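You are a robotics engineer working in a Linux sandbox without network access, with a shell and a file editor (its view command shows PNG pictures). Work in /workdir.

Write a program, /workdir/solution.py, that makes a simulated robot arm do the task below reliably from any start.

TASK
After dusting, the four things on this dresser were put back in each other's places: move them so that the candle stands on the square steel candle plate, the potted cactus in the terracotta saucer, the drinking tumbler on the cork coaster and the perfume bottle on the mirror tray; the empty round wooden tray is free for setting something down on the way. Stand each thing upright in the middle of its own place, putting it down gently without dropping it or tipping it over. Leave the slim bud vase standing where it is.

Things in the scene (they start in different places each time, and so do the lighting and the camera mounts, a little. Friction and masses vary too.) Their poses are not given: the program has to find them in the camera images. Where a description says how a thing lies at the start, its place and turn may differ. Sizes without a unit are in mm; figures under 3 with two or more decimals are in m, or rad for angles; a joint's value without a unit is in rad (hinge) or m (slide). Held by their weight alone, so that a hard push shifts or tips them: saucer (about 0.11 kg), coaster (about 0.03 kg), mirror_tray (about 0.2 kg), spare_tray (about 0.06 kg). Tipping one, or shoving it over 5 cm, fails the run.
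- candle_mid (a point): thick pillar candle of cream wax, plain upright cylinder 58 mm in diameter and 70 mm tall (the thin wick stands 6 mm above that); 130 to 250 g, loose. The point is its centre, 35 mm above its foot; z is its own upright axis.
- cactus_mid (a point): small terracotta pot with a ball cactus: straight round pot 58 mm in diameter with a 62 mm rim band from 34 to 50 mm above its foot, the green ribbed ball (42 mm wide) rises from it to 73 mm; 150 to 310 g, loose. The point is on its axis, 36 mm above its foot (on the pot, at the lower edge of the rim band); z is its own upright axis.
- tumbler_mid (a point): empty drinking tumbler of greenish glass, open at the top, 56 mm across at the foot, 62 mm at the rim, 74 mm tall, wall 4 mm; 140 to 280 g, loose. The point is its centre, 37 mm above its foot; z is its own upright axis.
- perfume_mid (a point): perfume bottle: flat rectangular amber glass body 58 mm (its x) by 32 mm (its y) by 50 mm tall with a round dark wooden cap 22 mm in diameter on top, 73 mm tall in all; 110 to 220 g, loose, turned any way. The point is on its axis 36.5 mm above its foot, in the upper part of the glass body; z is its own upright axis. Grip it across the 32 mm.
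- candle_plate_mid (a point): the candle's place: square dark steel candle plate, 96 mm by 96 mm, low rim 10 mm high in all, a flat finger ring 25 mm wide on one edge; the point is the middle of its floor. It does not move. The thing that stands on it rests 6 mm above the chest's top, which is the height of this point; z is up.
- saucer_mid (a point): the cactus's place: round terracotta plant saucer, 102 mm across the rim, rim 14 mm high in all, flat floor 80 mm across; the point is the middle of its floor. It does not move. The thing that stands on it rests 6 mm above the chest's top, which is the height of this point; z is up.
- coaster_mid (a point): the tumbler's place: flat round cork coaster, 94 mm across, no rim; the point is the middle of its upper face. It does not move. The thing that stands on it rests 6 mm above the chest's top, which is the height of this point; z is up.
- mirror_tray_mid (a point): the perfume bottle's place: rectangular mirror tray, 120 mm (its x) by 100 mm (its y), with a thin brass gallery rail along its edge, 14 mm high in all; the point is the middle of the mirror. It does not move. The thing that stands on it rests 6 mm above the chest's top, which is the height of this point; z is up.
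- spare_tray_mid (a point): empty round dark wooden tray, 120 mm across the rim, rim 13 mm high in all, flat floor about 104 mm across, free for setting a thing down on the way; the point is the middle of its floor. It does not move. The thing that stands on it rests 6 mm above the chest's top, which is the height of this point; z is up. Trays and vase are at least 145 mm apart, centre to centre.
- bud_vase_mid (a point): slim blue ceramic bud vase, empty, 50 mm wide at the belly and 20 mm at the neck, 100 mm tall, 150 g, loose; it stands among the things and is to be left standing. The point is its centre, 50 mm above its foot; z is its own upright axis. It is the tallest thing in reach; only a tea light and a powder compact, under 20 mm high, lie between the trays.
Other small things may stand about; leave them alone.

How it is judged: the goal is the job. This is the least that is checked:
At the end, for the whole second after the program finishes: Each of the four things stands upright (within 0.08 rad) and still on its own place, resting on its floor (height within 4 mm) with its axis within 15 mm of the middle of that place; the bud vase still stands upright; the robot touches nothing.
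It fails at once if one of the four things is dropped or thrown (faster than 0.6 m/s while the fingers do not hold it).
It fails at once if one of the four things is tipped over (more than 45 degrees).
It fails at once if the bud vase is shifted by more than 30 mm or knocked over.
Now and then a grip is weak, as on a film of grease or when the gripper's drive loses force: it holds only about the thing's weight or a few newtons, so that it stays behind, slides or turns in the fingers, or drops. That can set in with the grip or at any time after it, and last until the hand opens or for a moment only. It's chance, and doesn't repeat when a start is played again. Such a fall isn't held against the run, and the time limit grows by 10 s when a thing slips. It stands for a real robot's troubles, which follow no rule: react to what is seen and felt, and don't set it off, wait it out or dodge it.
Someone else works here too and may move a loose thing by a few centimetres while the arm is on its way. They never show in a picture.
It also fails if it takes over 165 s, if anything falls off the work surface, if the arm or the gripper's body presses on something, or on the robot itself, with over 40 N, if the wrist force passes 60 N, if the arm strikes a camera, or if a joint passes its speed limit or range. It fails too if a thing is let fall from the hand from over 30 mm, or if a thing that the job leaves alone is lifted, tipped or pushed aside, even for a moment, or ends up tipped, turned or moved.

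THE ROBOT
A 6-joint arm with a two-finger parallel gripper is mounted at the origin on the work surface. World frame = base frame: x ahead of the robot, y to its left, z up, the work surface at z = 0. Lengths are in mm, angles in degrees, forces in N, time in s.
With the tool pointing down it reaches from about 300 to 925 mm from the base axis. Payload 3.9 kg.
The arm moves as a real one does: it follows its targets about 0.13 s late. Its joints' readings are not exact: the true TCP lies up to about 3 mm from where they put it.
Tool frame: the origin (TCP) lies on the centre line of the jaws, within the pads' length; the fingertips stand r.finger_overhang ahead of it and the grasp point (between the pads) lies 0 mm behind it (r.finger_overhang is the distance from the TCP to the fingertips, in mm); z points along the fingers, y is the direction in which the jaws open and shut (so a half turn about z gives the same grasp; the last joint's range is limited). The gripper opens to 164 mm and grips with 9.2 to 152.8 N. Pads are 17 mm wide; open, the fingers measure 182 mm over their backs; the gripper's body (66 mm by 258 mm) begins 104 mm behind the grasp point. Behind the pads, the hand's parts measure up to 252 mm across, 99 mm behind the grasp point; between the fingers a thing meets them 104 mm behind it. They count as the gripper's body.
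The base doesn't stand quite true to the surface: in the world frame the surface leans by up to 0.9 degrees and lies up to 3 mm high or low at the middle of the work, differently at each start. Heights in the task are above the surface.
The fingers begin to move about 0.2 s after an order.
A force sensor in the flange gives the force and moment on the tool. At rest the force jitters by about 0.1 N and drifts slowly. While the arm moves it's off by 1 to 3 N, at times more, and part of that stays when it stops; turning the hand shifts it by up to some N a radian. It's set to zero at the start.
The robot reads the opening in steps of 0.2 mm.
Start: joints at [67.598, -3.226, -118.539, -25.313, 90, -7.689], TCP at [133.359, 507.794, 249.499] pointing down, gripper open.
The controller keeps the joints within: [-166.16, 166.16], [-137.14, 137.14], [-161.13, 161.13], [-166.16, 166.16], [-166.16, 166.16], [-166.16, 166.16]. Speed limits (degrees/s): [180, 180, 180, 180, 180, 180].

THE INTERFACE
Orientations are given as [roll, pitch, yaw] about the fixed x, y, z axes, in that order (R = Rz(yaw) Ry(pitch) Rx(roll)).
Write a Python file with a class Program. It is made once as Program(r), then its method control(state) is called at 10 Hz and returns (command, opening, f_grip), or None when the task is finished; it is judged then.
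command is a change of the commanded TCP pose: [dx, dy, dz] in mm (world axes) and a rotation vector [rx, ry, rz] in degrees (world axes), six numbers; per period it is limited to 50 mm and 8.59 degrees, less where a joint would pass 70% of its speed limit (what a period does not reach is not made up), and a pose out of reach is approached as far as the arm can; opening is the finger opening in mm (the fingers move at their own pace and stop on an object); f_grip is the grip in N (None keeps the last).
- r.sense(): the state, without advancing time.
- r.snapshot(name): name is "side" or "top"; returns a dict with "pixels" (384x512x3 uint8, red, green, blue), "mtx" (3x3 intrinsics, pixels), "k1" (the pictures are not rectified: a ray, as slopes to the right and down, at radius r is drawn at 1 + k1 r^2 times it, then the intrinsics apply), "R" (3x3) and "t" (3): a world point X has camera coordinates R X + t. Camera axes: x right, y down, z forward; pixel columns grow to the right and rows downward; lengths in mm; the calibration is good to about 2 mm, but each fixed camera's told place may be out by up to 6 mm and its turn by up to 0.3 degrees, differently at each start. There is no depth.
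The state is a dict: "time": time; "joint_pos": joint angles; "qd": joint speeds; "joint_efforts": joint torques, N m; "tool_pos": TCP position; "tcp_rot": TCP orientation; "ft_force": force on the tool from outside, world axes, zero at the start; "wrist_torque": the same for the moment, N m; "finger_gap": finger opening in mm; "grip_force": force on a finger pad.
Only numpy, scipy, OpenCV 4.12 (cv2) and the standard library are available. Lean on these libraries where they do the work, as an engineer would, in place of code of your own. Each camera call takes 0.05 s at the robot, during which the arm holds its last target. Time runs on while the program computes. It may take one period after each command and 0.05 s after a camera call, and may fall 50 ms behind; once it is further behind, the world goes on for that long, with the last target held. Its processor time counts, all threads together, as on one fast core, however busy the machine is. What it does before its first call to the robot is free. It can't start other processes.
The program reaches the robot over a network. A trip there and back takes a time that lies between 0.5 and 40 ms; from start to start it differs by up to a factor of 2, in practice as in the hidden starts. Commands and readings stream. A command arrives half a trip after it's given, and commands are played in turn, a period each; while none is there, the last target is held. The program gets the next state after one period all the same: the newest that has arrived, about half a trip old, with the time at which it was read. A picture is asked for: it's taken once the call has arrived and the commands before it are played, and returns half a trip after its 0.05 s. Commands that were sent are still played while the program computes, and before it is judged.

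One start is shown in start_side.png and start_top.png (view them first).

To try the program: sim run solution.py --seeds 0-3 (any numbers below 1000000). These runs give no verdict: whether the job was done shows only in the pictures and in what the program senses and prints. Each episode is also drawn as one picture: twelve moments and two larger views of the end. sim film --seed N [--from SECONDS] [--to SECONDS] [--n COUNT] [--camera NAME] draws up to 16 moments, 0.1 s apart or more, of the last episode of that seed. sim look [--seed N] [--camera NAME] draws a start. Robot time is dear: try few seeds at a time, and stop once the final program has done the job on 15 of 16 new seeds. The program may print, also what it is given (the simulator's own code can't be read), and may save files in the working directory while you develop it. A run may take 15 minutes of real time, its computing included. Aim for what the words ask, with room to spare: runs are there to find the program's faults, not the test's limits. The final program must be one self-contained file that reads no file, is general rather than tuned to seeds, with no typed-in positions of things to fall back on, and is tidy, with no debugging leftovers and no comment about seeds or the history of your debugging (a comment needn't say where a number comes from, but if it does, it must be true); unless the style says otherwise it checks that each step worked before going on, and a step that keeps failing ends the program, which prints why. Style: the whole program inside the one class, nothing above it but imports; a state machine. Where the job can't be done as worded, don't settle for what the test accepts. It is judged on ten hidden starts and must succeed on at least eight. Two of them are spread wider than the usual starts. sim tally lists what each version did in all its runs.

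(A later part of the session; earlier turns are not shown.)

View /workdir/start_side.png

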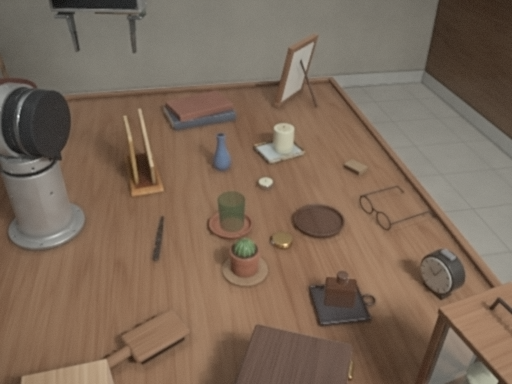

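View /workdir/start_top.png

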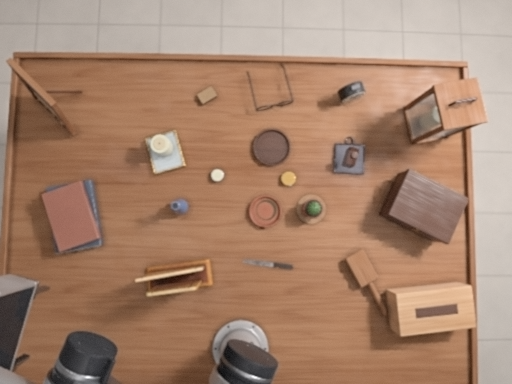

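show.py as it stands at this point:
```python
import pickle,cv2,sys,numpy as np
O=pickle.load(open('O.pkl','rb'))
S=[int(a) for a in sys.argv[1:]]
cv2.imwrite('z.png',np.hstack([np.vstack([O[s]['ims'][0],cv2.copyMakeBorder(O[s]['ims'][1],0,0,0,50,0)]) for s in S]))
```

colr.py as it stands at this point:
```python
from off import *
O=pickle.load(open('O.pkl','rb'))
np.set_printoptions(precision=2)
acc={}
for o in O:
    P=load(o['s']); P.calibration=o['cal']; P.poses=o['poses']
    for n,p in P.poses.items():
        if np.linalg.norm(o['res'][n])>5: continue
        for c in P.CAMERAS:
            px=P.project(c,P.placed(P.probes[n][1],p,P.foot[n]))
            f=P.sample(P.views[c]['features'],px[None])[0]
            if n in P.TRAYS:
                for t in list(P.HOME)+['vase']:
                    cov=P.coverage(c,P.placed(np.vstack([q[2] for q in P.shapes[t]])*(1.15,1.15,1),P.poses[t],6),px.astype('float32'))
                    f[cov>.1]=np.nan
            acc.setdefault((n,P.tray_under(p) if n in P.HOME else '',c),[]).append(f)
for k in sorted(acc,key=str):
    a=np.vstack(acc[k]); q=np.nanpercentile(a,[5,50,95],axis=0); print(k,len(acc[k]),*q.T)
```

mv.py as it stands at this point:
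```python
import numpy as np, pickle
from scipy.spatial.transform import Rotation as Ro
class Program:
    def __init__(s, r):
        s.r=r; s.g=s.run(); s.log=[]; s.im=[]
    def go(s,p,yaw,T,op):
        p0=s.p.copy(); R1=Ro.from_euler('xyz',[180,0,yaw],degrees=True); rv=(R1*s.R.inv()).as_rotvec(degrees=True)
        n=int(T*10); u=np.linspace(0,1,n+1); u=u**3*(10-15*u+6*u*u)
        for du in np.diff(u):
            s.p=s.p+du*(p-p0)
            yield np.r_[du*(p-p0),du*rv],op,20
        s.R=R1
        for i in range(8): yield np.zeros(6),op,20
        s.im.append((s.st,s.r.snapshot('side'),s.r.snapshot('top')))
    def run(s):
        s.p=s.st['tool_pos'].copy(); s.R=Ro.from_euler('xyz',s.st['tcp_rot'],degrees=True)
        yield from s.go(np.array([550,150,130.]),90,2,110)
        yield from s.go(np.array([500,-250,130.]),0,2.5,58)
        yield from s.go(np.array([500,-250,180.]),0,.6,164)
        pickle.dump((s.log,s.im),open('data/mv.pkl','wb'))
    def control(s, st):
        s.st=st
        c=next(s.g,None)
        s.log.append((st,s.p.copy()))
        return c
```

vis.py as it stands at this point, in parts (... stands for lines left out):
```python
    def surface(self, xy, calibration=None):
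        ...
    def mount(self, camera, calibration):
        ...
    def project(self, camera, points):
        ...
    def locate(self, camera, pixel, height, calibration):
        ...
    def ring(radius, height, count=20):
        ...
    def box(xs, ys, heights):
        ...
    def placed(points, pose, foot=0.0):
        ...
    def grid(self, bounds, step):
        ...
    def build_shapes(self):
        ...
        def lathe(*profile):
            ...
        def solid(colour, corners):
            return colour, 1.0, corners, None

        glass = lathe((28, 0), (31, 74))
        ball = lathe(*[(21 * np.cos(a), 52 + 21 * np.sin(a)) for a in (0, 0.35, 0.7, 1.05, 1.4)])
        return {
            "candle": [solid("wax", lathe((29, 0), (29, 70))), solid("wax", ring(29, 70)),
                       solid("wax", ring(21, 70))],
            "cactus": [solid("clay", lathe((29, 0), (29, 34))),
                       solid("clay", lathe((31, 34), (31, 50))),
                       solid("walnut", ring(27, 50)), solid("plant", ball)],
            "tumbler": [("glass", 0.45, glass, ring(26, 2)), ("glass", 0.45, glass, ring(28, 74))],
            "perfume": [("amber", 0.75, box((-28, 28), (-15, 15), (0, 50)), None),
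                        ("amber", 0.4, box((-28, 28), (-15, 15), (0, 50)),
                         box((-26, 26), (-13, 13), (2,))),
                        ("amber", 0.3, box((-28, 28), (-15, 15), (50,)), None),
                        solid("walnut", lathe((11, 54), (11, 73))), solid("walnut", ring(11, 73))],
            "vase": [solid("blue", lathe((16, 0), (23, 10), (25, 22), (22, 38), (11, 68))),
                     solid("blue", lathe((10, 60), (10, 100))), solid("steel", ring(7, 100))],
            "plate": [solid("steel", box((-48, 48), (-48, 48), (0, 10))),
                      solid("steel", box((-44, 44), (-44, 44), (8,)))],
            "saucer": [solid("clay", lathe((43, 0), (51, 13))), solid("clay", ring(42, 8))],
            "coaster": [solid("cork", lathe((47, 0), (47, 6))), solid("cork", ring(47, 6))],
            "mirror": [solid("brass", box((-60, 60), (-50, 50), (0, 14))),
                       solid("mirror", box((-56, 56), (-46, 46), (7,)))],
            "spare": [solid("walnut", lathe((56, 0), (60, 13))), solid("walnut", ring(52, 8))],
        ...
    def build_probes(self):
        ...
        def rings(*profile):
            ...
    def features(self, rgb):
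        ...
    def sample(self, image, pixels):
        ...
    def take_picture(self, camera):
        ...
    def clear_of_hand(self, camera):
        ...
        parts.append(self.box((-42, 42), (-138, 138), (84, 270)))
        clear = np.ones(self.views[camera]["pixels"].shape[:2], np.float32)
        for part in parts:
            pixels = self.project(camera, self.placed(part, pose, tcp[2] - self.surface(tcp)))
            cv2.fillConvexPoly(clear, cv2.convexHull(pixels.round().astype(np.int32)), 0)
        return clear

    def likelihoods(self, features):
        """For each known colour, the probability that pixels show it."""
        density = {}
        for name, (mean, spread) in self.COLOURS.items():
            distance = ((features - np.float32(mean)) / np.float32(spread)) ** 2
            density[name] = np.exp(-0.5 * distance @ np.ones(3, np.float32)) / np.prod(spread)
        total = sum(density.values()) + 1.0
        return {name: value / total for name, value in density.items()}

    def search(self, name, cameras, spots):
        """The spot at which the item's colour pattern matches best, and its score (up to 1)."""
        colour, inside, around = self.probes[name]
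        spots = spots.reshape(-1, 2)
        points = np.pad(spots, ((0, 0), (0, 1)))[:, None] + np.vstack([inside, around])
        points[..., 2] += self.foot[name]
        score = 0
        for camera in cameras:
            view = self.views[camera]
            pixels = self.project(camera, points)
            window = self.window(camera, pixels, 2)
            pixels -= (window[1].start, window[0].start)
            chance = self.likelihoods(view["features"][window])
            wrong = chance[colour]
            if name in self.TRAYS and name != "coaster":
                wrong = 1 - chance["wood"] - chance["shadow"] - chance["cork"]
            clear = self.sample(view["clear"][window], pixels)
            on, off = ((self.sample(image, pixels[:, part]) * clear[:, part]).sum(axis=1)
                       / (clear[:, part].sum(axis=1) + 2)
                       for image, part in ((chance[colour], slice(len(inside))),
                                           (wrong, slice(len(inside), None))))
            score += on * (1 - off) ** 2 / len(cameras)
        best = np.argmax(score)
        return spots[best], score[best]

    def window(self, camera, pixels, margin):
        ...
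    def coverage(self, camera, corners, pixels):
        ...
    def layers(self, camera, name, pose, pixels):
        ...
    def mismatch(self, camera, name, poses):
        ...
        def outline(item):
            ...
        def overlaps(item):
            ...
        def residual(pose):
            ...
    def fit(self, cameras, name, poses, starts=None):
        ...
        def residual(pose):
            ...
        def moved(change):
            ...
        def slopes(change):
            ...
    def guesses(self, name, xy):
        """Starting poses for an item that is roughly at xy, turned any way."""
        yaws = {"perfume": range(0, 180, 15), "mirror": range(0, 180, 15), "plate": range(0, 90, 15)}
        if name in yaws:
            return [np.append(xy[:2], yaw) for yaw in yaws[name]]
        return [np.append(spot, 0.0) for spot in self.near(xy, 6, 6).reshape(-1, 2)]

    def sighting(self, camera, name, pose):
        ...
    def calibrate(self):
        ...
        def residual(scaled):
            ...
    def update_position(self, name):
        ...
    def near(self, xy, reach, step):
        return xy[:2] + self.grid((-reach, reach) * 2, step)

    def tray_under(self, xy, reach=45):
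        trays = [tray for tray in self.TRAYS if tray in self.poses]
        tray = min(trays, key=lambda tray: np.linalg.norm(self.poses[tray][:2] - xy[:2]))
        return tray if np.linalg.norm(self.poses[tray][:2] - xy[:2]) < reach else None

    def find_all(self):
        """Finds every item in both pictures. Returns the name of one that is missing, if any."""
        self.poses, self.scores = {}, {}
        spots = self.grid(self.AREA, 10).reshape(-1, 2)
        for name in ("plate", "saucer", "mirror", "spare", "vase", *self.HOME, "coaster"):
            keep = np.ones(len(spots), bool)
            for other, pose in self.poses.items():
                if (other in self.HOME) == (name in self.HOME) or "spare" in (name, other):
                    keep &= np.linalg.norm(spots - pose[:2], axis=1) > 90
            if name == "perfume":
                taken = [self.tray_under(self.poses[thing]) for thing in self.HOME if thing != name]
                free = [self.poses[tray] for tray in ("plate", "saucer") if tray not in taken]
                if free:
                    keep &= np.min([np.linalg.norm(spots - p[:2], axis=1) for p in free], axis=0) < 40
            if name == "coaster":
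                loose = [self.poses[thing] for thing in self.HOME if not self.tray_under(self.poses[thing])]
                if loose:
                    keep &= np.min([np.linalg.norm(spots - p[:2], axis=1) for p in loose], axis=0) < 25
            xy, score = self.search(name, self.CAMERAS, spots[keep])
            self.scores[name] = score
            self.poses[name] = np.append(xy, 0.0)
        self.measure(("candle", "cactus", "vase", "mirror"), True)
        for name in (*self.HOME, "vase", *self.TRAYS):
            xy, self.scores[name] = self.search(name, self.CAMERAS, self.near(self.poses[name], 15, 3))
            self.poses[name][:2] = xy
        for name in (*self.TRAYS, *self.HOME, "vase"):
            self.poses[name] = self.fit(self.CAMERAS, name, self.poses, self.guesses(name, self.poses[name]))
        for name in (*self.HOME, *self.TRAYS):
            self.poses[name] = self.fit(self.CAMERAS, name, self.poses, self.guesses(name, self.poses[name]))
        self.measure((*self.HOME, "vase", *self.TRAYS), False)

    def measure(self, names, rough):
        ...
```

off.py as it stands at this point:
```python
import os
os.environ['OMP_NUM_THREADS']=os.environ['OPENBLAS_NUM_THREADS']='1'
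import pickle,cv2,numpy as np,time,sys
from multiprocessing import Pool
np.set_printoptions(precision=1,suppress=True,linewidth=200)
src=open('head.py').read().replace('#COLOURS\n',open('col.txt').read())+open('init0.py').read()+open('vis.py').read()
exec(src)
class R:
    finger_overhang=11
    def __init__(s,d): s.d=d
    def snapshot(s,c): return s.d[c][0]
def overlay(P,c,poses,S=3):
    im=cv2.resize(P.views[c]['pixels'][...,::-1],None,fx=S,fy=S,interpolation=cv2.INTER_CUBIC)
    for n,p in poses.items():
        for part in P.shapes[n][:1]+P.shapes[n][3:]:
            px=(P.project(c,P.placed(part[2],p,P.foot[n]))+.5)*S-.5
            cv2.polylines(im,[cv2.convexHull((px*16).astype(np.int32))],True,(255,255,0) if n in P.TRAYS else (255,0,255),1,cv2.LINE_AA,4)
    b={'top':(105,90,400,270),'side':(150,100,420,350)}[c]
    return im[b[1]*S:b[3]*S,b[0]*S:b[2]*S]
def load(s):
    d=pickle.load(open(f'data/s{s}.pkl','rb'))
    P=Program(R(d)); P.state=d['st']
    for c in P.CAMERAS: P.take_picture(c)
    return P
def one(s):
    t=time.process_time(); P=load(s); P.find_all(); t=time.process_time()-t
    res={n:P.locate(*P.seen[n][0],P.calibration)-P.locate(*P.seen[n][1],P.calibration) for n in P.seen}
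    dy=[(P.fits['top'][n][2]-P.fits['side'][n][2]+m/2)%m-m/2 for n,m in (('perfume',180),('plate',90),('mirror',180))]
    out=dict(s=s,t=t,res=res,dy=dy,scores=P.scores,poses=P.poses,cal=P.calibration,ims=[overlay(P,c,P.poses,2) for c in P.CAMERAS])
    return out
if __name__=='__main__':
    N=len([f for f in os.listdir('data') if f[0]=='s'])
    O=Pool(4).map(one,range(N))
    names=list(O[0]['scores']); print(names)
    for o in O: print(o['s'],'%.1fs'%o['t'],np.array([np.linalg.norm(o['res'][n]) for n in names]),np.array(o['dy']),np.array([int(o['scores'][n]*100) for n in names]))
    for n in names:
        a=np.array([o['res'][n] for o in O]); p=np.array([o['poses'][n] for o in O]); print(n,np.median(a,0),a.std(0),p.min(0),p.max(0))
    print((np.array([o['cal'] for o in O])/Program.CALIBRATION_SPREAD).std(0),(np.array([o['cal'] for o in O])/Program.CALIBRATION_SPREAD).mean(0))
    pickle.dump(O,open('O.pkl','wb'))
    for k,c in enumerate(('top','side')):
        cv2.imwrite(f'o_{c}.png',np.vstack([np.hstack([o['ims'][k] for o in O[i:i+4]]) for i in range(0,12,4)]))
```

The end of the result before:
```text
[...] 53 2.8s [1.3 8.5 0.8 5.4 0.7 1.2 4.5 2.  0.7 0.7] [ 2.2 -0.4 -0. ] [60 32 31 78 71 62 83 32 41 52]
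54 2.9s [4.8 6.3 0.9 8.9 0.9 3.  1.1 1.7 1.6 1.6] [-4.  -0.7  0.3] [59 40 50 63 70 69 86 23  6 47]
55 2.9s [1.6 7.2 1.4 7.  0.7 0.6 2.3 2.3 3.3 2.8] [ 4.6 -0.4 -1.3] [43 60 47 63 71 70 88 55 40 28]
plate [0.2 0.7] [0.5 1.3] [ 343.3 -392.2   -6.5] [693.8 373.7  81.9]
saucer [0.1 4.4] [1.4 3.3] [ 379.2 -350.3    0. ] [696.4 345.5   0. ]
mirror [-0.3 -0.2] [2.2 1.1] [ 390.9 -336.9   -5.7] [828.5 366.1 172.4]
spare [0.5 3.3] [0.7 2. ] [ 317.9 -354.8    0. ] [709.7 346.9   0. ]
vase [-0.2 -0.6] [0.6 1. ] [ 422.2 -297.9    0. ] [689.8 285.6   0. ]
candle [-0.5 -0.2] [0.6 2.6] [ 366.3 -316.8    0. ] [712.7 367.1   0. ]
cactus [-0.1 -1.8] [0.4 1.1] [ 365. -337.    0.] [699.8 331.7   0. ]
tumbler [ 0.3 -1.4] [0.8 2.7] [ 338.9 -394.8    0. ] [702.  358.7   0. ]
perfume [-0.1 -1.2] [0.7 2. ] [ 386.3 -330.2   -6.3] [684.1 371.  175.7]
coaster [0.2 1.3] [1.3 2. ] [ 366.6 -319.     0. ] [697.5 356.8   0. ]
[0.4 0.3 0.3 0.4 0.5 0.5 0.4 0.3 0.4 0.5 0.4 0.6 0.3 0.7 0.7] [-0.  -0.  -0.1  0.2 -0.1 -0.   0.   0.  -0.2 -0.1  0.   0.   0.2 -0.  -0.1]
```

```bash
cd /workdir; python3 show.py 1 20 24 41; mv z.png z2.png; python3 show.py 40 51 54 37; python3 -c "
import cv2,numpy as np
cv2.imwrite('z.png',np.vstack([cv2.imread('z2.png'),cv2.imread('z.png')]))"
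```

View /workdir/z.png

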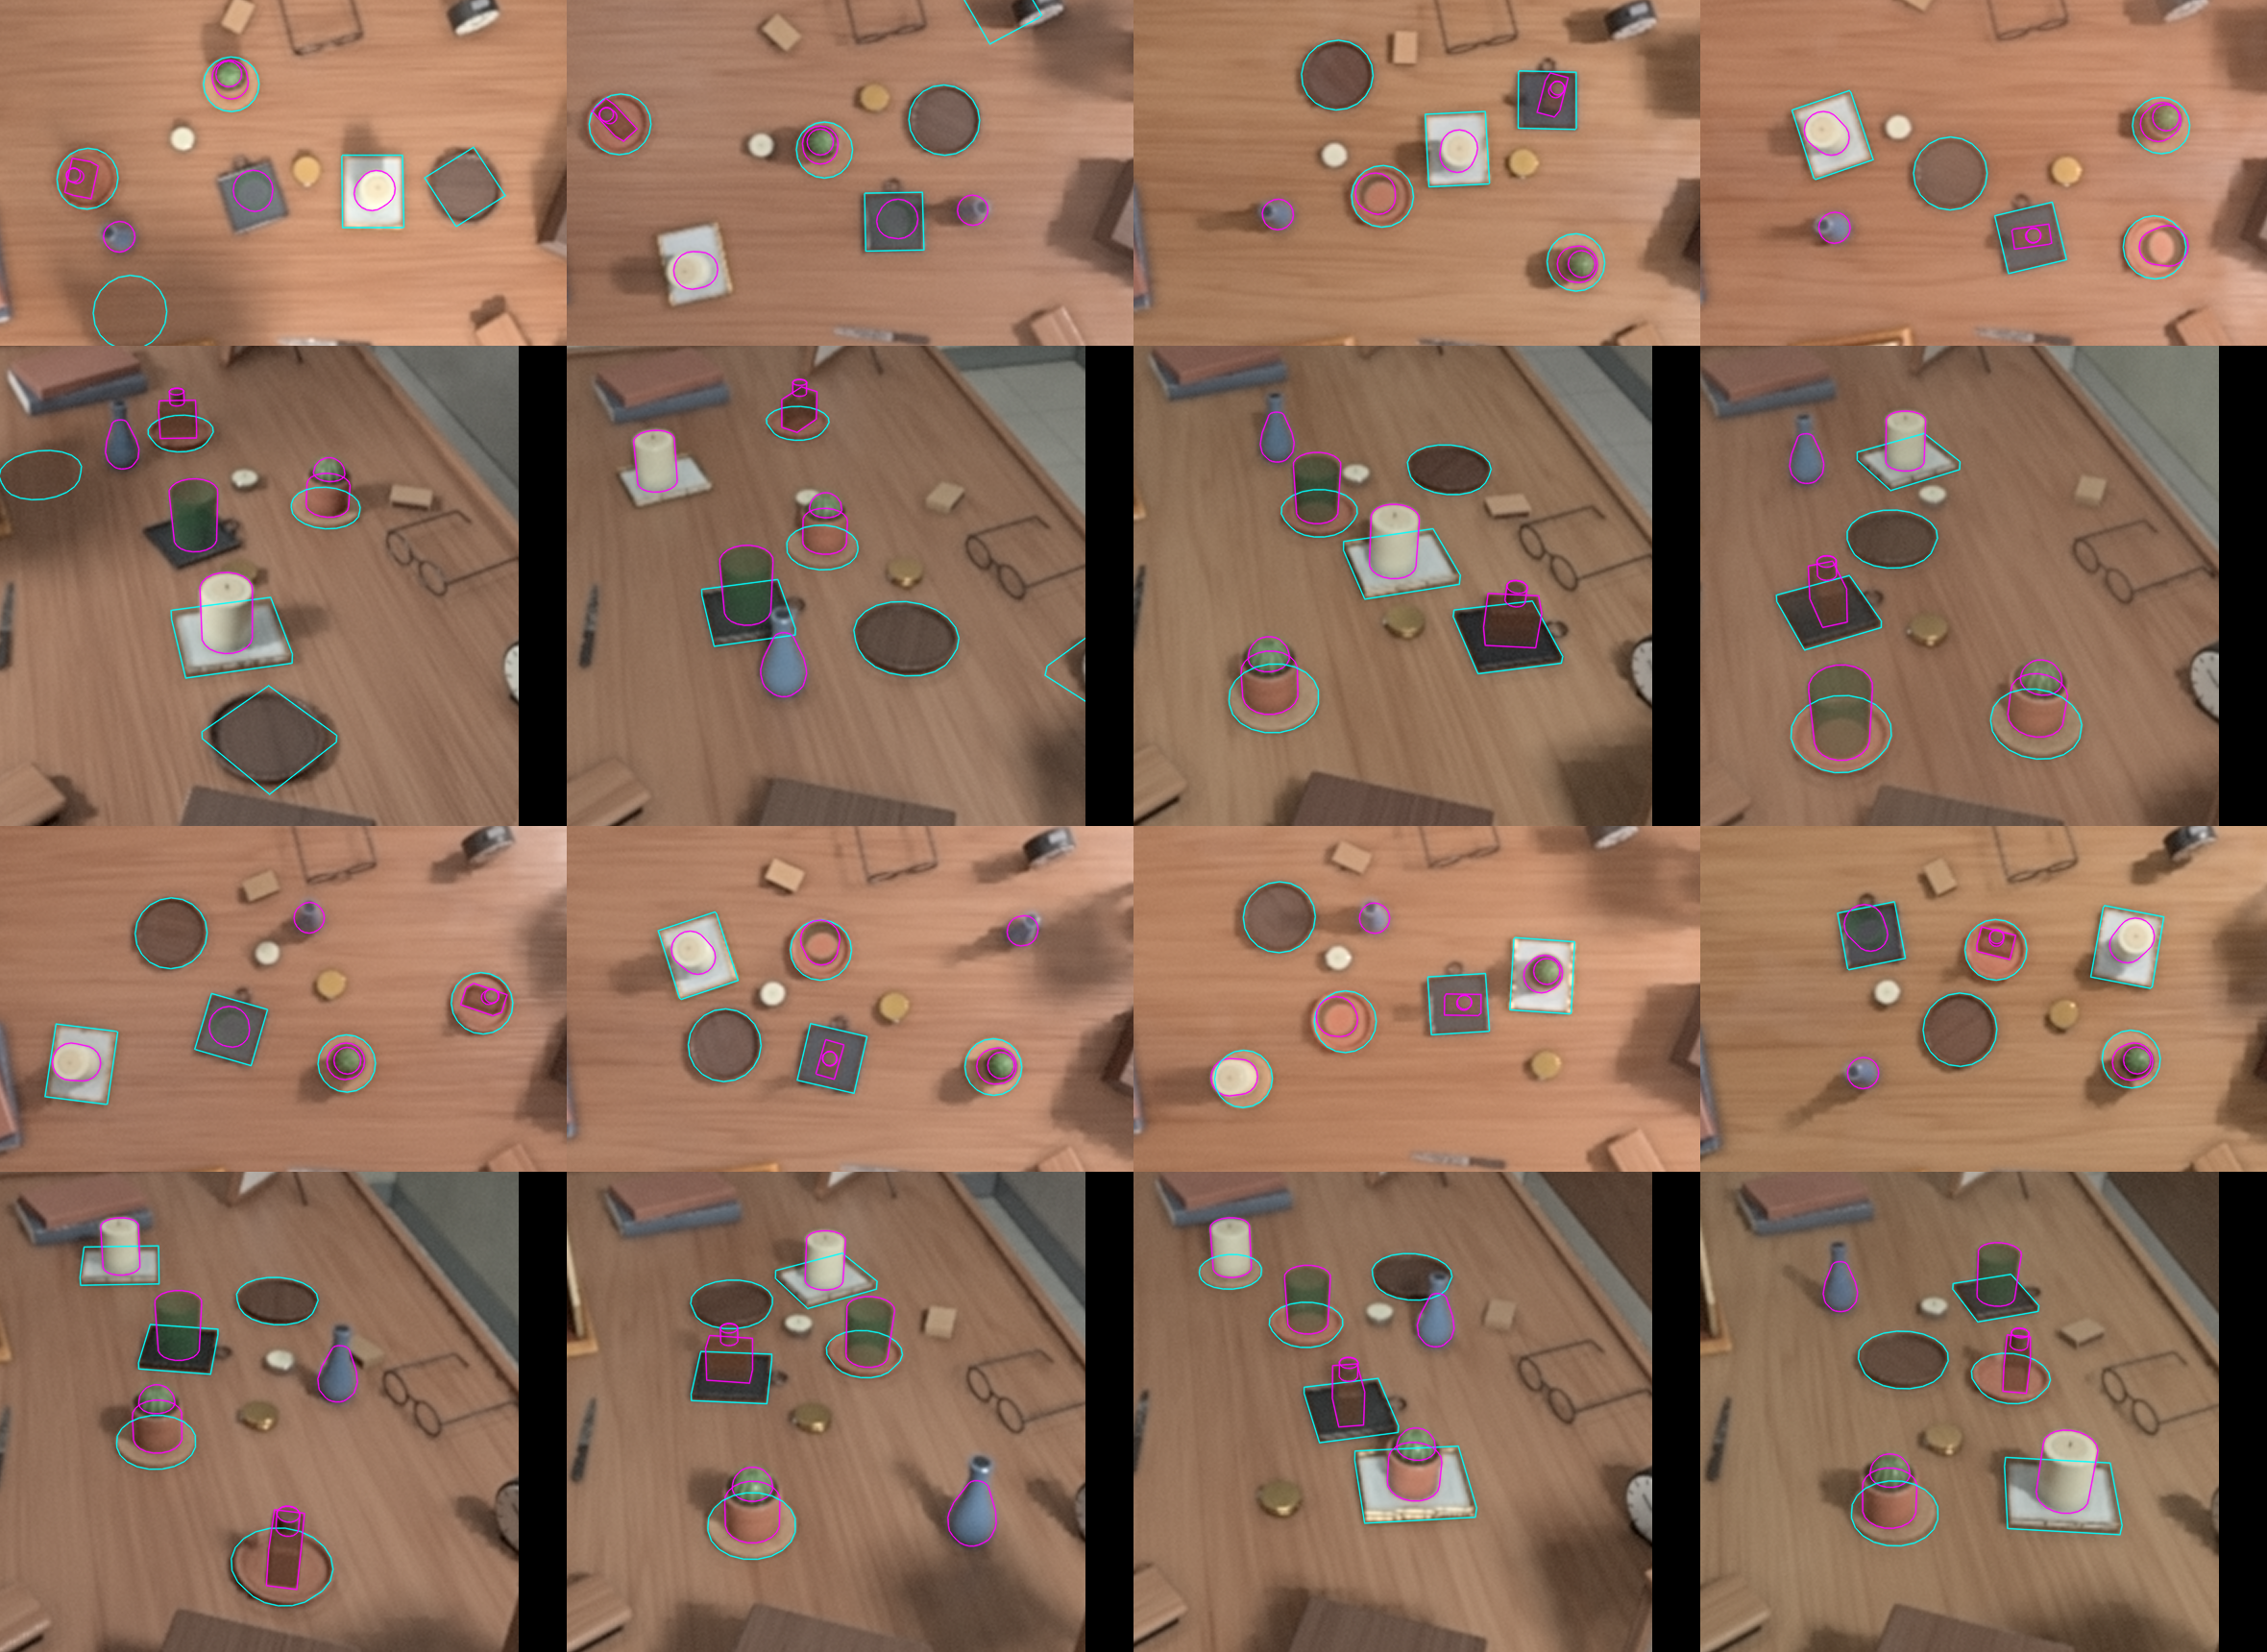

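```bash
cd /workdir; cat > colr.py <<'E'
from off import *
O=pickle.load(open('O.pkl','rb'))
np.set_printoptions(precision=3)
acc={}
for o in O:
    if o['s'] in (1,20) and len(sys.argv)<2: continue
    P=load(o['s']); P.calibration=o['cal']; P.poses=o['poses']
    for n,p in P.poses.items():
        for c in P.CAMERAS:
            px=P.project(c,P.placed(P.probes[n][1],p,P.foot[n]))
            f=P.sample(P.views[c]['features'],px[None])[0]
            if n in P.TRAYS:
                for t in list(P.HOME)+['vase']:
                    cov=P.coverage(c,P.placed(np.vstack([q[2] for q in P.shapes[t]])*(1.15,1.15,1),P.poses[t],6),px.astype('float32'))
                    f[cov>.1]=np.nan
            acc.setdefault((n,c),[]).append(np.nanmedian(f,0))
for k in sorted(acc,key=str):
    a=np.array(acc[k]); w=np.array(acc['candle',k[1]]); w=w-w.mean(0)
    print(k,np.nanmean(a,0),np.nanstd(a,0),'rel wax',np.nanstd(a-w,0),'range',np.nanmin(a,0),np.nanmax(a,0))
E
python3 colr.py
```

```text
('cactus', 'side') [ 0.02  -0.373 -0.437] [0.056 0.039 0.046] rel wax [0.053 0.034 0.041] range [-0.086 -0.448 -0.537] [ 0.124 -0.301 -0.346]
('cactus', 'top') [-0.182 -0.426 -0.511] [0.062 0.038 0.053] rel wax [0.069 0.043 0.051] range [-0.293 -0.485 -0.584] [-0.032 -0.295 -0.356]
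('candle', 'side') [ 0.46  -0.215 -0.125] [0.052 0.014 0.017] rel wax [0. 0. 0.] range [ 0.367 -0.247 -0.168] [ 0.589 -0.182 -0.08 ]
('candle', 'top') [ 0.427 -0.238 -0.12 ] [0.043 0.023 0.022] rel wax [0. 0. 0.] range [ 0.34  -0.286 -0.177] [ 0.52  -0.197 -0.063]
('coaster', 'side') [ 0.135 -0.058 -0.04 ] [0.082 0.016 0.022] rel wax [0.069 0.016 0.018] range [-0.073 -0.088 -0.085] [ 0.341 -0.02   0.009]
('coaster', 'top') [ 0.063 -0.049 -0.045] [0.106 0.017 0.025] rel wax [0.092 0.025 0.02 ] range [-0.312 -0.084 -0.103] [ 0.256 -0.002  0.02 ]
('mirror', 'side') [ 0.45  -0.27  -0.069] [0.062 0.018 0.019] rel wax [0.046 0.01  0.007] range [ 0.336 -0.307 -0.109] [ 0.566 -0.231 -0.03 ]
('mirror', 'top') [ 0.392 -0.291 -0.057] [0.058 0.022 0.024] rel wax [0.056 0.01  0.01 ] range [ 0.204 -0.339 -0.123] [ 0.501 -0.246 -0.011]
('perfume', 'side') [-0.517  0.131  0.112] [0.108 0.046 0.042] rel wax [0.103 0.044 0.036] range [-0.84   0.036  0.033] [-0.317  0.203  0.204]
('perfume', 'top') [-0.362  0.054  0.128] [0.092 0.093 0.042] rel wax [0.089 0.087 0.034] range [-0.572 -0.106  0.044] [-0.184  0.199  0.225]
('plate', 'side') [-0.755 -0.203 -0.014] [0.194 0.055 0.03 ] rel wax [0.203 0.052 0.025] range [-1.216 -0.29  -0.121] [-0.441 -0.089  0.035]
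('plate', 'top') [-0.372 -0.242  0.014] [0.11  0.035 0.033] rel wax [0.124 0.036 0.025] range [-0.623 -0.323 -0.075] [-0.072 -0.149  0.076]
('saucer', 'side') [-0.034  0.104  0.137] [0.084 0.019 0.024] rel wax [0.097 0.017 0.019] range [-0.176  0.07   0.086] [0.125 0.158 0.2  ]
('saucer', 'top') [-0.086  0.116  0.139] [0.081 0.031 0.027] rel wax [0.096 0.025 0.02 ] range [-0.265  0.045  0.066] [0.111 0.172 0.209]
('spare', 'side') [-0.41   0.008  0.066] [0.078 0.023 0.022] rel wax [0.089 0.021 0.016] range [-0.566 -0.041 -0.002] [-0.246  0.05   0.114]
('spare', 'top') [-0.303 -0.029  0.08 ] [0.088 0.036 0.026] rel wax [0.104 0.032 0.016] range [-0.487 -0.116  0.016] [-0.047  0.037  0.146]
('tumbler', 'side') [-0.444 -0.299 -0.343] [0.103 0.104 0.096] rel wax [0.12  0.105 0.094] range [-0.643 -0.491 -0.547] [-0.158 -0.098 -0.13 ]
('tumbler', 'top') [-0.328 -0.166 -0.085] [0.124 0.201 0.133] rel wax [0.142 0.207 0.135] range [-0.549 -0.453 -0.404] [-0.025  0.102  0.141]
('vase', 'side') [ 0.039 -0.367 -0.006] [0.062 0.031 0.029] rel wax [0.067 0.028 0.024] range [-0.09  -0.426 -0.056] [ 0.229 -0.263  0.07 ]
('vase', 'top') [-0.098 -0.275  0.056] [0.087 0.039 0.031] rel wax [0.094 0.041 0.024] range [-0.238 -0.354 -0.018] [ 0.094 -0.197  0.116]
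```

```bash
cd /workdir; python3 - <<'E'
import pickle,numpy as np
log,im=pickle.load(open('data/mv.pkl','rb'))
q=np.radians([s['joint_pos'] for s,_ in log]);p=np.array([s['tool_pos'] for s,_ in log])
r=p[:,0]*np.cos(q[:,0])+p[:,1]*np.sin(q[:,0]); l=-p[:,0]*np.sin(q[:,0])+p[:,1]*np.cos(q[:,0])
print(l.mean(),l.std(),np.degrees(q[[0,25,60,-1]]))
a,b=q[:,1],q[:,1]-q[:,2];o=np.ones(len(a))
A=np.vstack([np.c_[np.sin(a),np.sin(b),o,0*o],np.c_[np.cos(a),np.cos(b),0*o,o]])
print(np.linalg.lstsq(A,np.r_[r,p[:,2]])[:2])
s=open('vis.py').read()
s=s.replace('''    def likelihoods(self, features):''','''    def likelihoods(self, camera, window):''')
s=s.replace('''        density = {}
        for name, (mean, spread) in self.COLOURS.items():
            distance = ((features - np.float32(mean)) / np.float32(spread)) ** 2
            density[name] = np.exp(-0.5 * distance @ np.ones(3, np.float32)) / np.prod(spread)
''','''        features = self.views[camera]["features"][window]
        density = {}
        for name, (mean, spread) in self.COLOURS.items():
            tint = 0 if name in ("wood", "shadow") else self.tint[camera]
            distance = ((features - np.float32(mean) - tint) / np.float32(spread)) ** 2
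            density[name] = (1 + distance @ np.full(3, 1 / 9, np.float32)) ** -6 / float(np.prod(spread))
''')
s=s.replace('self.likelihoods(view["features"][window])','self.likelihoods(camera, window)')
s=s.replace('''    def search(self, name, cameras, spots):
        """The spot at which the item's colour pattern matches best, and its score (up to 1)."""
        colour, inside, around = self.probes[name]
        spots = spots.reshape(-1, 2)
''','''    def scores(self, name, cameras, spots):
        """How well the item's colour pattern matches at each spot, from 0 to 1."""
        colour, inside, around = self.probes[name]
''')
s=s.replace('''        best = np.argmax(score)
        return spots[best], score[best]
''','''        return score

    def search(self, name, cameras, spots):
        score = self.scores(name, cameras, spots)
        return spots[np.argmax(score)], score.max()
''')
s=s.replace("return xy[:2] + self.grid((-reach, reach) * 2, step)","return xy[:2] + self.grid((-reach, reach) * 2, step).reshape(-1, 2)").replace("self.near(xy, 6, 6).reshape(-1, 2)","self.near(xy, 6, 6)")
a=s.index('        self.poses, self.scores = {}, {}'); b=s.index('        self.measure(("candle"')
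s=s[:a]+'''        spots = self.grid(self.AREA, 8).reshape(-1, 2)
        self.poses, found = {}, {}
        self.margin = {}

        def distance(names):
            return np.min([np.linalg.norm(spots - self.poses[n][:2], axis=1) for n in names], axis=0)

        def choose(name, score):
            self.poses[name], found[name] = np.append(spots[np.argmax(score)], 0.0), score.max()
            self.margin[name] = score[distance([name])>50].max()/score.max()

        choose("candle", self.scores("candle", self.CAMERAS, spots))
        self.measure_tint()
        for name in ("cactus", "tumbler", "vase"):
            choose(name, self.scores(name, self.CAMERAS, spots) * (distance(self.poses) > 70))
        occupied = distance(("candle", "cactus", "tumbler")) < 35
        maps = {name: self.scores(name, self.CAMERAS, spots) * (1 + 0.7 * occupied)
                for name in ("plate", "saucer", "mirror")}
        maps["spare"] = self.scores("spare", self.CAMERAS, spots) * (distance(self.poses) > 70)
        while maps:
            name = max(maps, key=lambda tray: maps[tray].max())
            choose(name, maps.pop(name))
            for score in maps.values():
                score[distance([name]) < 100] = 0
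        # Each of the four places holds one thing; that tells where to look for the faint two.
        taken = [self.tray_under(self.poses[thing]) for thing in ("candle", "cactus", "tumbler")]
        free = [tray for tray in ("plate", "saucer", "mirror") if tray not in taken]
        allowed = distance(free) < 40 if free else distance(self.poses) > 100
        choose("perfume", self.scores("perfume", self.CAMERAS, spots) * allowed)
        loose = [thing for thing in self.HOME if not self.tray_under(self.poses[thing])]
        allowed = distance(loose) < 30 if loose else distance(self.poses) > 100
        choose("coaster", self.scores("coaster", self.CAMERAS, spots) * allowed)
        self.found = found
'''+s[b:]
s=s.replace("xy, self.scores[name] = self.search(name, self.CAMERAS, self.near(self.poses[name], 15, 3))\n            self.poses[name][:2] = xy","self.poses[name][:2] = self.search(name, self.CAMERAS, self.near(self.poses[name], 15, 3))[0]")
s=s.replace('''    def find_all(self):''','''    def measure_tint(self):
        """Uses the candle as a white reference, because the wood's own tint varies."""
        points = self.placed(self.probes["candle"][1], self.poses["candle"], self.FLOOR)
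        for camera, view in self.views.items():
            wax = np.median(self.sample(view["features"], self.project(camera, points)[None])[0], axis=0)
            self.tint[camera] = np.float32((wax - self.COLOURS["wax"][0]) * (0, 1, 1))

    def find_all(self):''')
s=s.replace("lathe((43, 0), (51, 13))","lathe((48, 0), (51, 12))").replace("lathe((56, 0), (60, 13))","lathe((59, 0), (60, 11))")
open('vis.py','w').write(s)
E
echo '        self.tint = dict.fromkeys(self.CAMERAS, 0)' >> init0.py
sed -i 's/"walnut": .*/"walnut": ((-0.38, -0.015, 0.075), (0.16, 0.045, 0.022)),/; s/"steel": .*/"steel": ((-0.58, -0.22, 0.0), (0.3, 0.055, 0.035)),/; s/"clay": .*/"clay": ((-0.08, 0.115, 0.14), (0.15, 0.04, 0.03)),/; s/"amber": .*/"amber": ((-0.48, 0.08, 0.12), (0.16, 0.09, 0.04)),/; s/"mirror": .*/"mirror": ((0.38, -0.275, -0.06), (0.17, 0.035, 0.02)),/' col.txt
sed -i 's/scores=P.scores/scores=P.found,margin=P.margin/; s/np.array(\[int(o\[.scores.\]\[n\]\*100) for n in names\])/&,np.array([int(o["margin"][n]*100) for n in names])/' off.py; python3 off.py
```

```text
70.41336810141942 0.1313757693361072 [[  67.59592785   -3.22299084 -118.57282266  -25.28858051   90.00038305
    -7.69335812]
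 [   8.57847419   13.27571001 -123.57759596  -46.86796882   90.05951462
   -81.43118454]
 [ -33.69192859   11.76956809 -125.69067491  -47.51413312   90.02723868
   -33.69189799]
 [ -33.69449073    6.25786498 -121.63854417  -37.94317692   90.02518114
   -33.68923471]]
(array([422.6972252 , 354.8945958 , 223.36360608, -20.83083348]), array([6.86121566]))
['candle', 'cactus', 'tumbler', 'vase', 'mirror', 'spare', 'plate', 'saucer', 'perfume', 'coaster']
0 3.6s [1.  0.9 4.1 1.1 0.5 0.1 1.6 8.3 1.2 4.8] [ 0.6  0.1 -0.7] [52 78 26 65 72 61 51 29 37 40] [50 26 79 31 19 39 30 67 35 20]
1 3.5s [1.8 1.1 1.9 2.6 1.  3.  0.4 0.9 2.6 5.3] [-1.9 -1.3 -0.2] [54 55 49 51 84 65 29 22 43 28] [60 31 60 42 18 34 44 84  0  0]
2 3.5s [1.2 0.4 3.  1.3 0.5 1.1 4.4 2.2 0.9 4.1] [-2.9 -0.3 -0.4] [47 75 26 63 67 68 60 70 52 33] [59  5 49 34 26 31 27 21  0  0]
3 3.4s [1.6 1.6 1.3 0.5 0.2 3.5 1.1 1.9 1.9 1.1] [ 7.6 -0.4 -0.3] [66 82 61 66 76 69 59 64 41 40] [34 22 51 37 20 37 23 25  0  0]
4 3.5s [1.2 2.  1.4 1.  1.7 2.3 2.7 0.5 1.5 0.9] [-1.6  0.4 -0.2] [75 81 55 60 67 55 49 47 43 43] [28 36 59 38 31 37 33 29  0  0]
5 3.6s [1.2 0.7 3.  1.6 0.5 1.4 0.3 0.1 1.3 1.1] [-1.8 -0.4 -0.2] [70 83 25 73 79 72 48 57 55 31] [32 21 79 34 21 37 30 22  0  0]
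6 3.5s [0.5 1.6 0.9 1.4 1.1 1.6 1.9 0.5 2.7 1.5] [-3.3  0.8  0.6] [42 68 51 52 83 77 63 49 47 22] [53 21 59 42 21 27 15 61 41  0]
7 3.4s [ 1.2  1.1 10.5  0.9  0.5  1.   2.   5.2  3.1  2. ] [ 0.3 -0.7  0.1] [68 81 20 71 74 66 46 51 41 40] [47 35 74 37 23 36 28 30  0  0]
8 3.4s [0.5 1.  0.6 0.5 2.4 0.5 0.8 1.3 7.7 0.8] [-4.2  0.5  1. ] [75 68 58 61 63 68 57 46 42 17] [28 26 61 37 24 42 19 38 50  0]
9 3.3s [0.3 1.8 0.9 1.2 0.5 0.7 1.5 3.  0.2 3.2] [-5.2  0.6  0.3] [58 67 26 62 78 45 34 41 43 25] [45  8 52 30 21 64 37 70  0  0]
10 3.3s [1.  1.6 2.8 0.9 1.  3.  1.  1.1 3.2 4. ] [-0.7 -0.   0.2] [58 76 17 49 68 71 43 73 30 55] [58  0 49 38 19 36 28 22  0  0]
11 3.6s [1.  1.6 0.7 1.4 2.3 0.9 1.7 0.3 0.8 1.2] [-9.3  0.6 -0.1] [58 76 57 68 74 75 65 44 45 36] [31 25 53 37 17 30 20 45  0  0]
12 3.5s [0.8 0.3 2.2 0.7 0.3 4.5 5.1 3.6 2.4 3.3] [ 2.2  0.9 -1. ] [57 86 23 67 73 70 51 64 46 15] [49 34 60 35 21 31 25 25  0  0]
13 3.8s [1.1 0.9 1.1 0.6 0.3 2.7 0.5 0.2 1.1 2.9] [ 0.4 -0.4  0.1] [66 77 67 66 74 50 46 44 41 39] [35 11 36 29 25 61 31 31  0  0]
14 3.5s [0.4 1.  1.1 0.4 0.4 2.7 1.1 0.2 1.9 4.8] [ 1.9 -0.4 -0.1] [69 83 51 66 94 64 49 43 50 27] [43 14 62 35 21 38 31 32 54  0]
15 3.3s [6.2 0.9 1.1 0.4 0.9 1.3 0.8 0.5 0.5 2.4] [-5.8 -0.4 -0.2] [67 80 42 72 64 70 60 59 46 39] [41 12 66 32 28 38 24 25 37  0]
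16 3.5s [1.2 1.5 1.2 1.4 1.3 1.5 0.7 0.2 0.6 0.3] [-0.7 -1.   0. ] [67 81 60 61 83 36 66 44 49 50] [31 31 49 35 20 43 19 26  0  0]
17 3.0s [1.9 1.7 0.9 0.8 0.6 1.  0.5 0.6 0.7 9.6] [-6.9 -0.2  0.2] [63 72 54 65 76 77 62 33 45 25] [39 35 61 32 22 30 16 52  0  0]
18 3.4s [6.7 0.  1.2 1.3 0.7 0.2 0.6 1.4 0.9 3.4] [-7.2  0.1 -0.6] [66 84 62 68 68 66 71 36 38 31] [46 23 47 32 26 29 19 38 76  0]
19 3.4s [0.7 1.  5.1 1.3 0.5 1.1 2.5 5.5 2.8 3.7] [-3.5 -0.3  0.1] [68 77 28 69 84 60 56 69 45 30] [39 12 46 34 20 38 30 19  0  0]
20 3.2s [1.2 2.4 1.  1.  2.  2.5 0.5 0.8 3.1 1. ] [-5.4 -0.7 -0. ] [44 83 62 51 72 75 43 39 52 22] [69 25 46 44 22 33 21 54  0  0]
21 3.2s [0.4 3.6 5.3 0.8 0.2 1.2 1.1 1.1 1.9 0.3] [2.1 1.  0.2] [59 69 33 55 64 55 30 70 43 24] [49 17 28 35 24 58 41 25 41  0]
22 3.5s [1.5 2.4 2.2 0.9 1.4 3.6 1.7 0.4 1.6 0.4] [-8.5 -0.8  0.5] [69 78 26 72 68 51 36 59 14 35] [38  3 42 35 19 45 37 26 30  0]
23 3.1s [1.3 0.9 0.4 0.6 1.  1.  1.2 0.1 0.  0.3] [ 0.  -0.3 -0.1] [69 75 52 61 73 70 51 47 48 15] [33 31 62 39 21 30 22 29  0 73]
24 3.4s [1.5 1.2 3.6 0.4 0.5 0.6 1.  1.7 1.7 4.7] [ 1.6 -0.3 -0. ] [45 54 26 60 79 29 46 64 60 30] [53 27 79 42 19 58 28 28  0  0]
25 3.1s [1.1 1.  2.6 1.1 1.5 0.3 1.2 0.7 1.  2. ] [ 1.8 -1.1 -0.2] [73 74 50 64 89 67 67 46 43 29] [29 31 32 33 18 34 18 28  0  0]
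26 3.7s [1.9 1.3 1.5 0.5 1.6 0.7 1.9 0.1 0.6 1.1] [ 0.3 -0.4 -0. ] [56 80 44 56 77 76 62 50 45 24] [33 11 57 34 21 44 20 48  0  0]
27 3.5s [2.4 4.3 1.3 2.1 0.7 1.5 1.1 1.5 2.8 2.3] [ 0.7  0.7 -0.2] [56 72 55 60 78 51 53 50 36 50] [43 36 57 38 19 40 21 41  0  0]
28 3.3s [1.8 2.4 4.1 1.1 1.1 1.2 0.8 1.5 1.4 1.8] [-0.1  0.7 -0.1] [65 85 26 68 56 77 61 81 49 26] [47 20 40 32 33 28 22 18  0  0]
29 3.1s [0.7 0.7 1.8 0.3 0.2 0.7 2.8 2.2 2.1 1.2] [1.5 0.1 0.6] [48 83 26 66 77 77 61 60 22 27] [56  3 53 34 22 33 27 33  0  0]
30 3.5s [0.1 1.6 2.2 0.4 0.9 2.2 1.4 0.9 1.2 1.9] [ 0.6 -0.3 -0.2] [60 78 30 66 90 24 59 63 32 29] [45  2 43 25 20 80 25 30 68  0]
31 3.0s [1.6 1.2 1.  1.8 0.3 2.4 1.7 3.8 0.7 1. ] [-2.1 -1.  -0.5] [58 73 45 61 65 63 52 22 42 29] [43 28 75 41 22 41 21 61  0  0]
32 3.3s [0.7 3.6 2.1 1.2 0.7 1.5 0.8 1.9 0.9 3. ] [ 3.1 -0.8 -0.3] [64 78 58 67 75 50 65 47 48 51] [52 17 44 33 20 45 19 35 57  0]
33 3.3s [1.8 3.2 5.9 0.4 1.3 2.8 0.  2.9 2.  1. ] [-3.9  0.7  0.2] [57 81 18 60 94 72 51 54 29 32] [48  2 36 33 20 35 29 21  0  0]
34 3.1s [0.4 1.6 5.5 1.1 0.9 1.1 1.8 2.9 0.5 2.3] [-0.1 -0.2  0.8] [62 71 17 55 78 67 27 78 26 30] [47  2 37 33 22 66 30 25  0  0]
35 3.7s [1.1 0.3 2.4 0.7 1.4 1.6 1.1 1.6 3.3 2.8] [ 0.7 -0.4  0.1] [66 75 27 66 65 68 40 63 44 32] [45 20 41 41 23 41 34 19 19  0]
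36 3.4s [0.9 1.8 0.5 0.9 0.3 1.3 2.5 0.3 3.5 3.1] [-1.6  0.1 -0. ] [68 81 52 57 75 41 60 45 48 31] [39 22 56 44 21 64 20 31 44  0]
37 3.5s [1.3 0.9 1.2 0.4 1.1 1.9 3.3 1.1 1.8 3.5] [ 0.2 -2.4  0.5] [28 76 61 67 81 70 61 51 44 28] [52 24 58 31 21 28 19 31  0  0]
38 3.2s [0.4 3.7 0.7 0.7 2.3 2.8 0.7 1.3 0.9 2.5] [-2.4 -1.  -0.8] [62 82 46 72 73 71 68 45 38 48] [38 20 58 32 24 31 14 33 74  0]
39 3.5s [0.7 1.3 5.7 0.4 1.6 0.8 3.  1.  1.5 4.4] [-1.8 -0.3  0.9] [69 77 33 66 81 37 48 78 32 33] [48  8 52 31 22 63 24 18  0  0]
40 3.3s [2.2 2.8 1.1 1.2 0.7 6.3 0.6 2.2 3.1 1.2] [5.  0.7 0.7] [38 63 51 39 31 39 37 40 43 22] [70 33 57 54 43 45 22 37  0  0]
41 3.4s [0.9 4.8 7.8 0.8 0.9 3.7 2.3 5.  2.4 0.9] [-3.1 -0.3  0.4] [48 59 14 66 73 60 46 72 33 48] [71  1 36 37 19 50 29 26  0  0]
42 3.4s [1.2 1.7 4.6 0.7 1.3 0.9 0.4 4.1 0.4 1.8] [ 0.7 -0.4 -0.1] [69 83 15 71 73 52 42 72 37 39] [35 41 51 35 23 53 29 22  0  0]
43 3.5s [0.6 1.3 0.4 1.3 0.8 3.5 0.7 1.  1.7 0.9] [ 6.  -1.3  0.2] [55 76 61 59 69 51 46 57 58 43] [54 15 48 33 20 57 26 30  0  0]
44 3.1s [1.1 0.7 1.6 0.6 1.2 1.3 0.8 0.5 0.4 1.5] [-1.4 -0.1 -0.2] [62 65 59 66 78 57 57 55 43 18] [45 47 57 37 20 37 20 49  0  0]
45 3.4s [2.6 1.6 0.4 0.7 0.9 1.3 0.9 1.4 1.3 1.2] [-7.2 -2.8  0.4] [63 71 39 61 78 61 65 36 53 28] [43 16 68 44 19 33 18 27  0  0]
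46 3.3s [1.3 1.  1.3 0.3 2.6 0.4 1.5 0.7 1.7 2.9] [ 1.2 -1.9 -0.5] [67 80 64 64 68 76 59 61 50 41] [31 15 52 39 25 29 27 28 48  0]
47 3.4s [0.8 1.7 3.7 1.4 0.7 3.1 0.6 1.6 1.8 2.8] [1.1 0.4 0.2] [54 70 24 57 77 68 53 62 54 30] [51 30 48 38 20 34 26 40  0  0]
48 3.4s [0.6 0.7 1.1 1.1 0.6 3.3 1.8 0.8 4.1 0.4] [ 1.6 -0.9  0.2] [74 79 63 67 74 50 60 44 48 45] [31 21 53 44 23 40 19 35  0  0]
49 3.5s [2.4 1.7 1.5 0.7 1.  0.3 0.5 8.  1.3 3. ] [-1.9 -0.3 -0.3] [69 79 13 58 76 56 42 42 28 27] [32  0 53 34 24 46 34 26  0  0]
50 3.4s [0.7 1.7 3.5 0.8 1.7 1.8 2.4 0.7 0.7 2.4] [-0.4 -0.2  0.9] [69 85 23 61 81 64 48 58 49 47] [43 21 80 56 23 39 37 27  0  0]
51 3.3s [0.9 1.7 4.  0.5 0.8 4.  1.6 4.1 2.  4.3] [0.6 0.2 0.7] [42 81 20 61 42 57 54 53 41 43] [83 35 66 31 17 37 32 30  0  0]
52 3.3s [0.9 1.7 3.4 0.5 1.1 0.7 0.9 1.5 2.4 2.6] [3.2 0.3 0.4] [43 82 28 61 72 70 48 27 44 42] [45 10 80 40 24 36 28 56 34 14]
53 3.5s [1.  4.6 1.8 0.5 1.  2.7 1.3 3.  0.7 0.5] [ 2.2 -0.4 -0. ] [62 72 29 64 75 60 41 49 52 43] [48 20 99 38 26 41 38 36  0  0]
54 3.6s [2.9 1.2 1.5 1.  1.  6.9 4.8 2.1 1.6 1.4] [-4.  -0.6  0.4] [68 79 23 64 74 59 50 73 13 49] [43 32 50 39 20 43 33 22  0  0]
55 3.5s [0.7 2.5 2.3 0.9 1.2 3.9 1.3 2.4 3.7 2.7] [ 4.5 -0.4 -1.3] [71 79 45 70 79 62 66 50 32 41] [37 36 49 36 18 34 17 34 59  0]
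candle [-0.4 -0.1] [0.6 1.6] [ 365.2 -317.     0. ] [712.9 367.6   0. ]
cactus [-0.  -1.5] [0.4 1.1] [ 365.  -337.3    0. ] [699.3 333.6   0. ]
tumbler [ 0.3 -1.5] [0.8 2.3] [ 339.  -394.7    0. ] [701.3 358.3   0. ]
vase [-0.1 -0.4] [0.5 0.8] [ 422.3 -297.7    0. ] [690.1 284.8   0. ]
mirror [-0.3 -0.2] [0.5 1. ] [ 376.1 -337.2   -5.7] [714.9 366.5 172.4]
spare [0.3 1.2] [0.7 1.6] [ 383.6 -353.2    0. ] [710.5 348.5   0. ]
plate [0.2 1. ] [0.5 1.4] [ 343.3 -391.9   -6.5] [693.9 374.7  81.7]
saucer [-0.3  0.9] [0.7 2.2] [ 379.3 -349.1    0. ] [696.8 351.2   0. ]
perfume [-0.  -0.9] [0.7 1.8] [ 386.5 -329.1   -6.4] [684.2 370.4 170.9]
coaster [0.3 1.4] [1.3 1.9] [ 366.6 -319.3    0. ] [696.9 357.1   0. ]
[0.4 0.3 0.3 0.4 0.5 0.5 0.4 0.3 0.5 0.5 0.4 0.6 0.3 0.7 0.7] [-0.  -0.  -0.1  0.2 -0.1 -0.   0.   0.  -0.1 -0.1 -0.   0.1  0.2  0.  -0.1]
```

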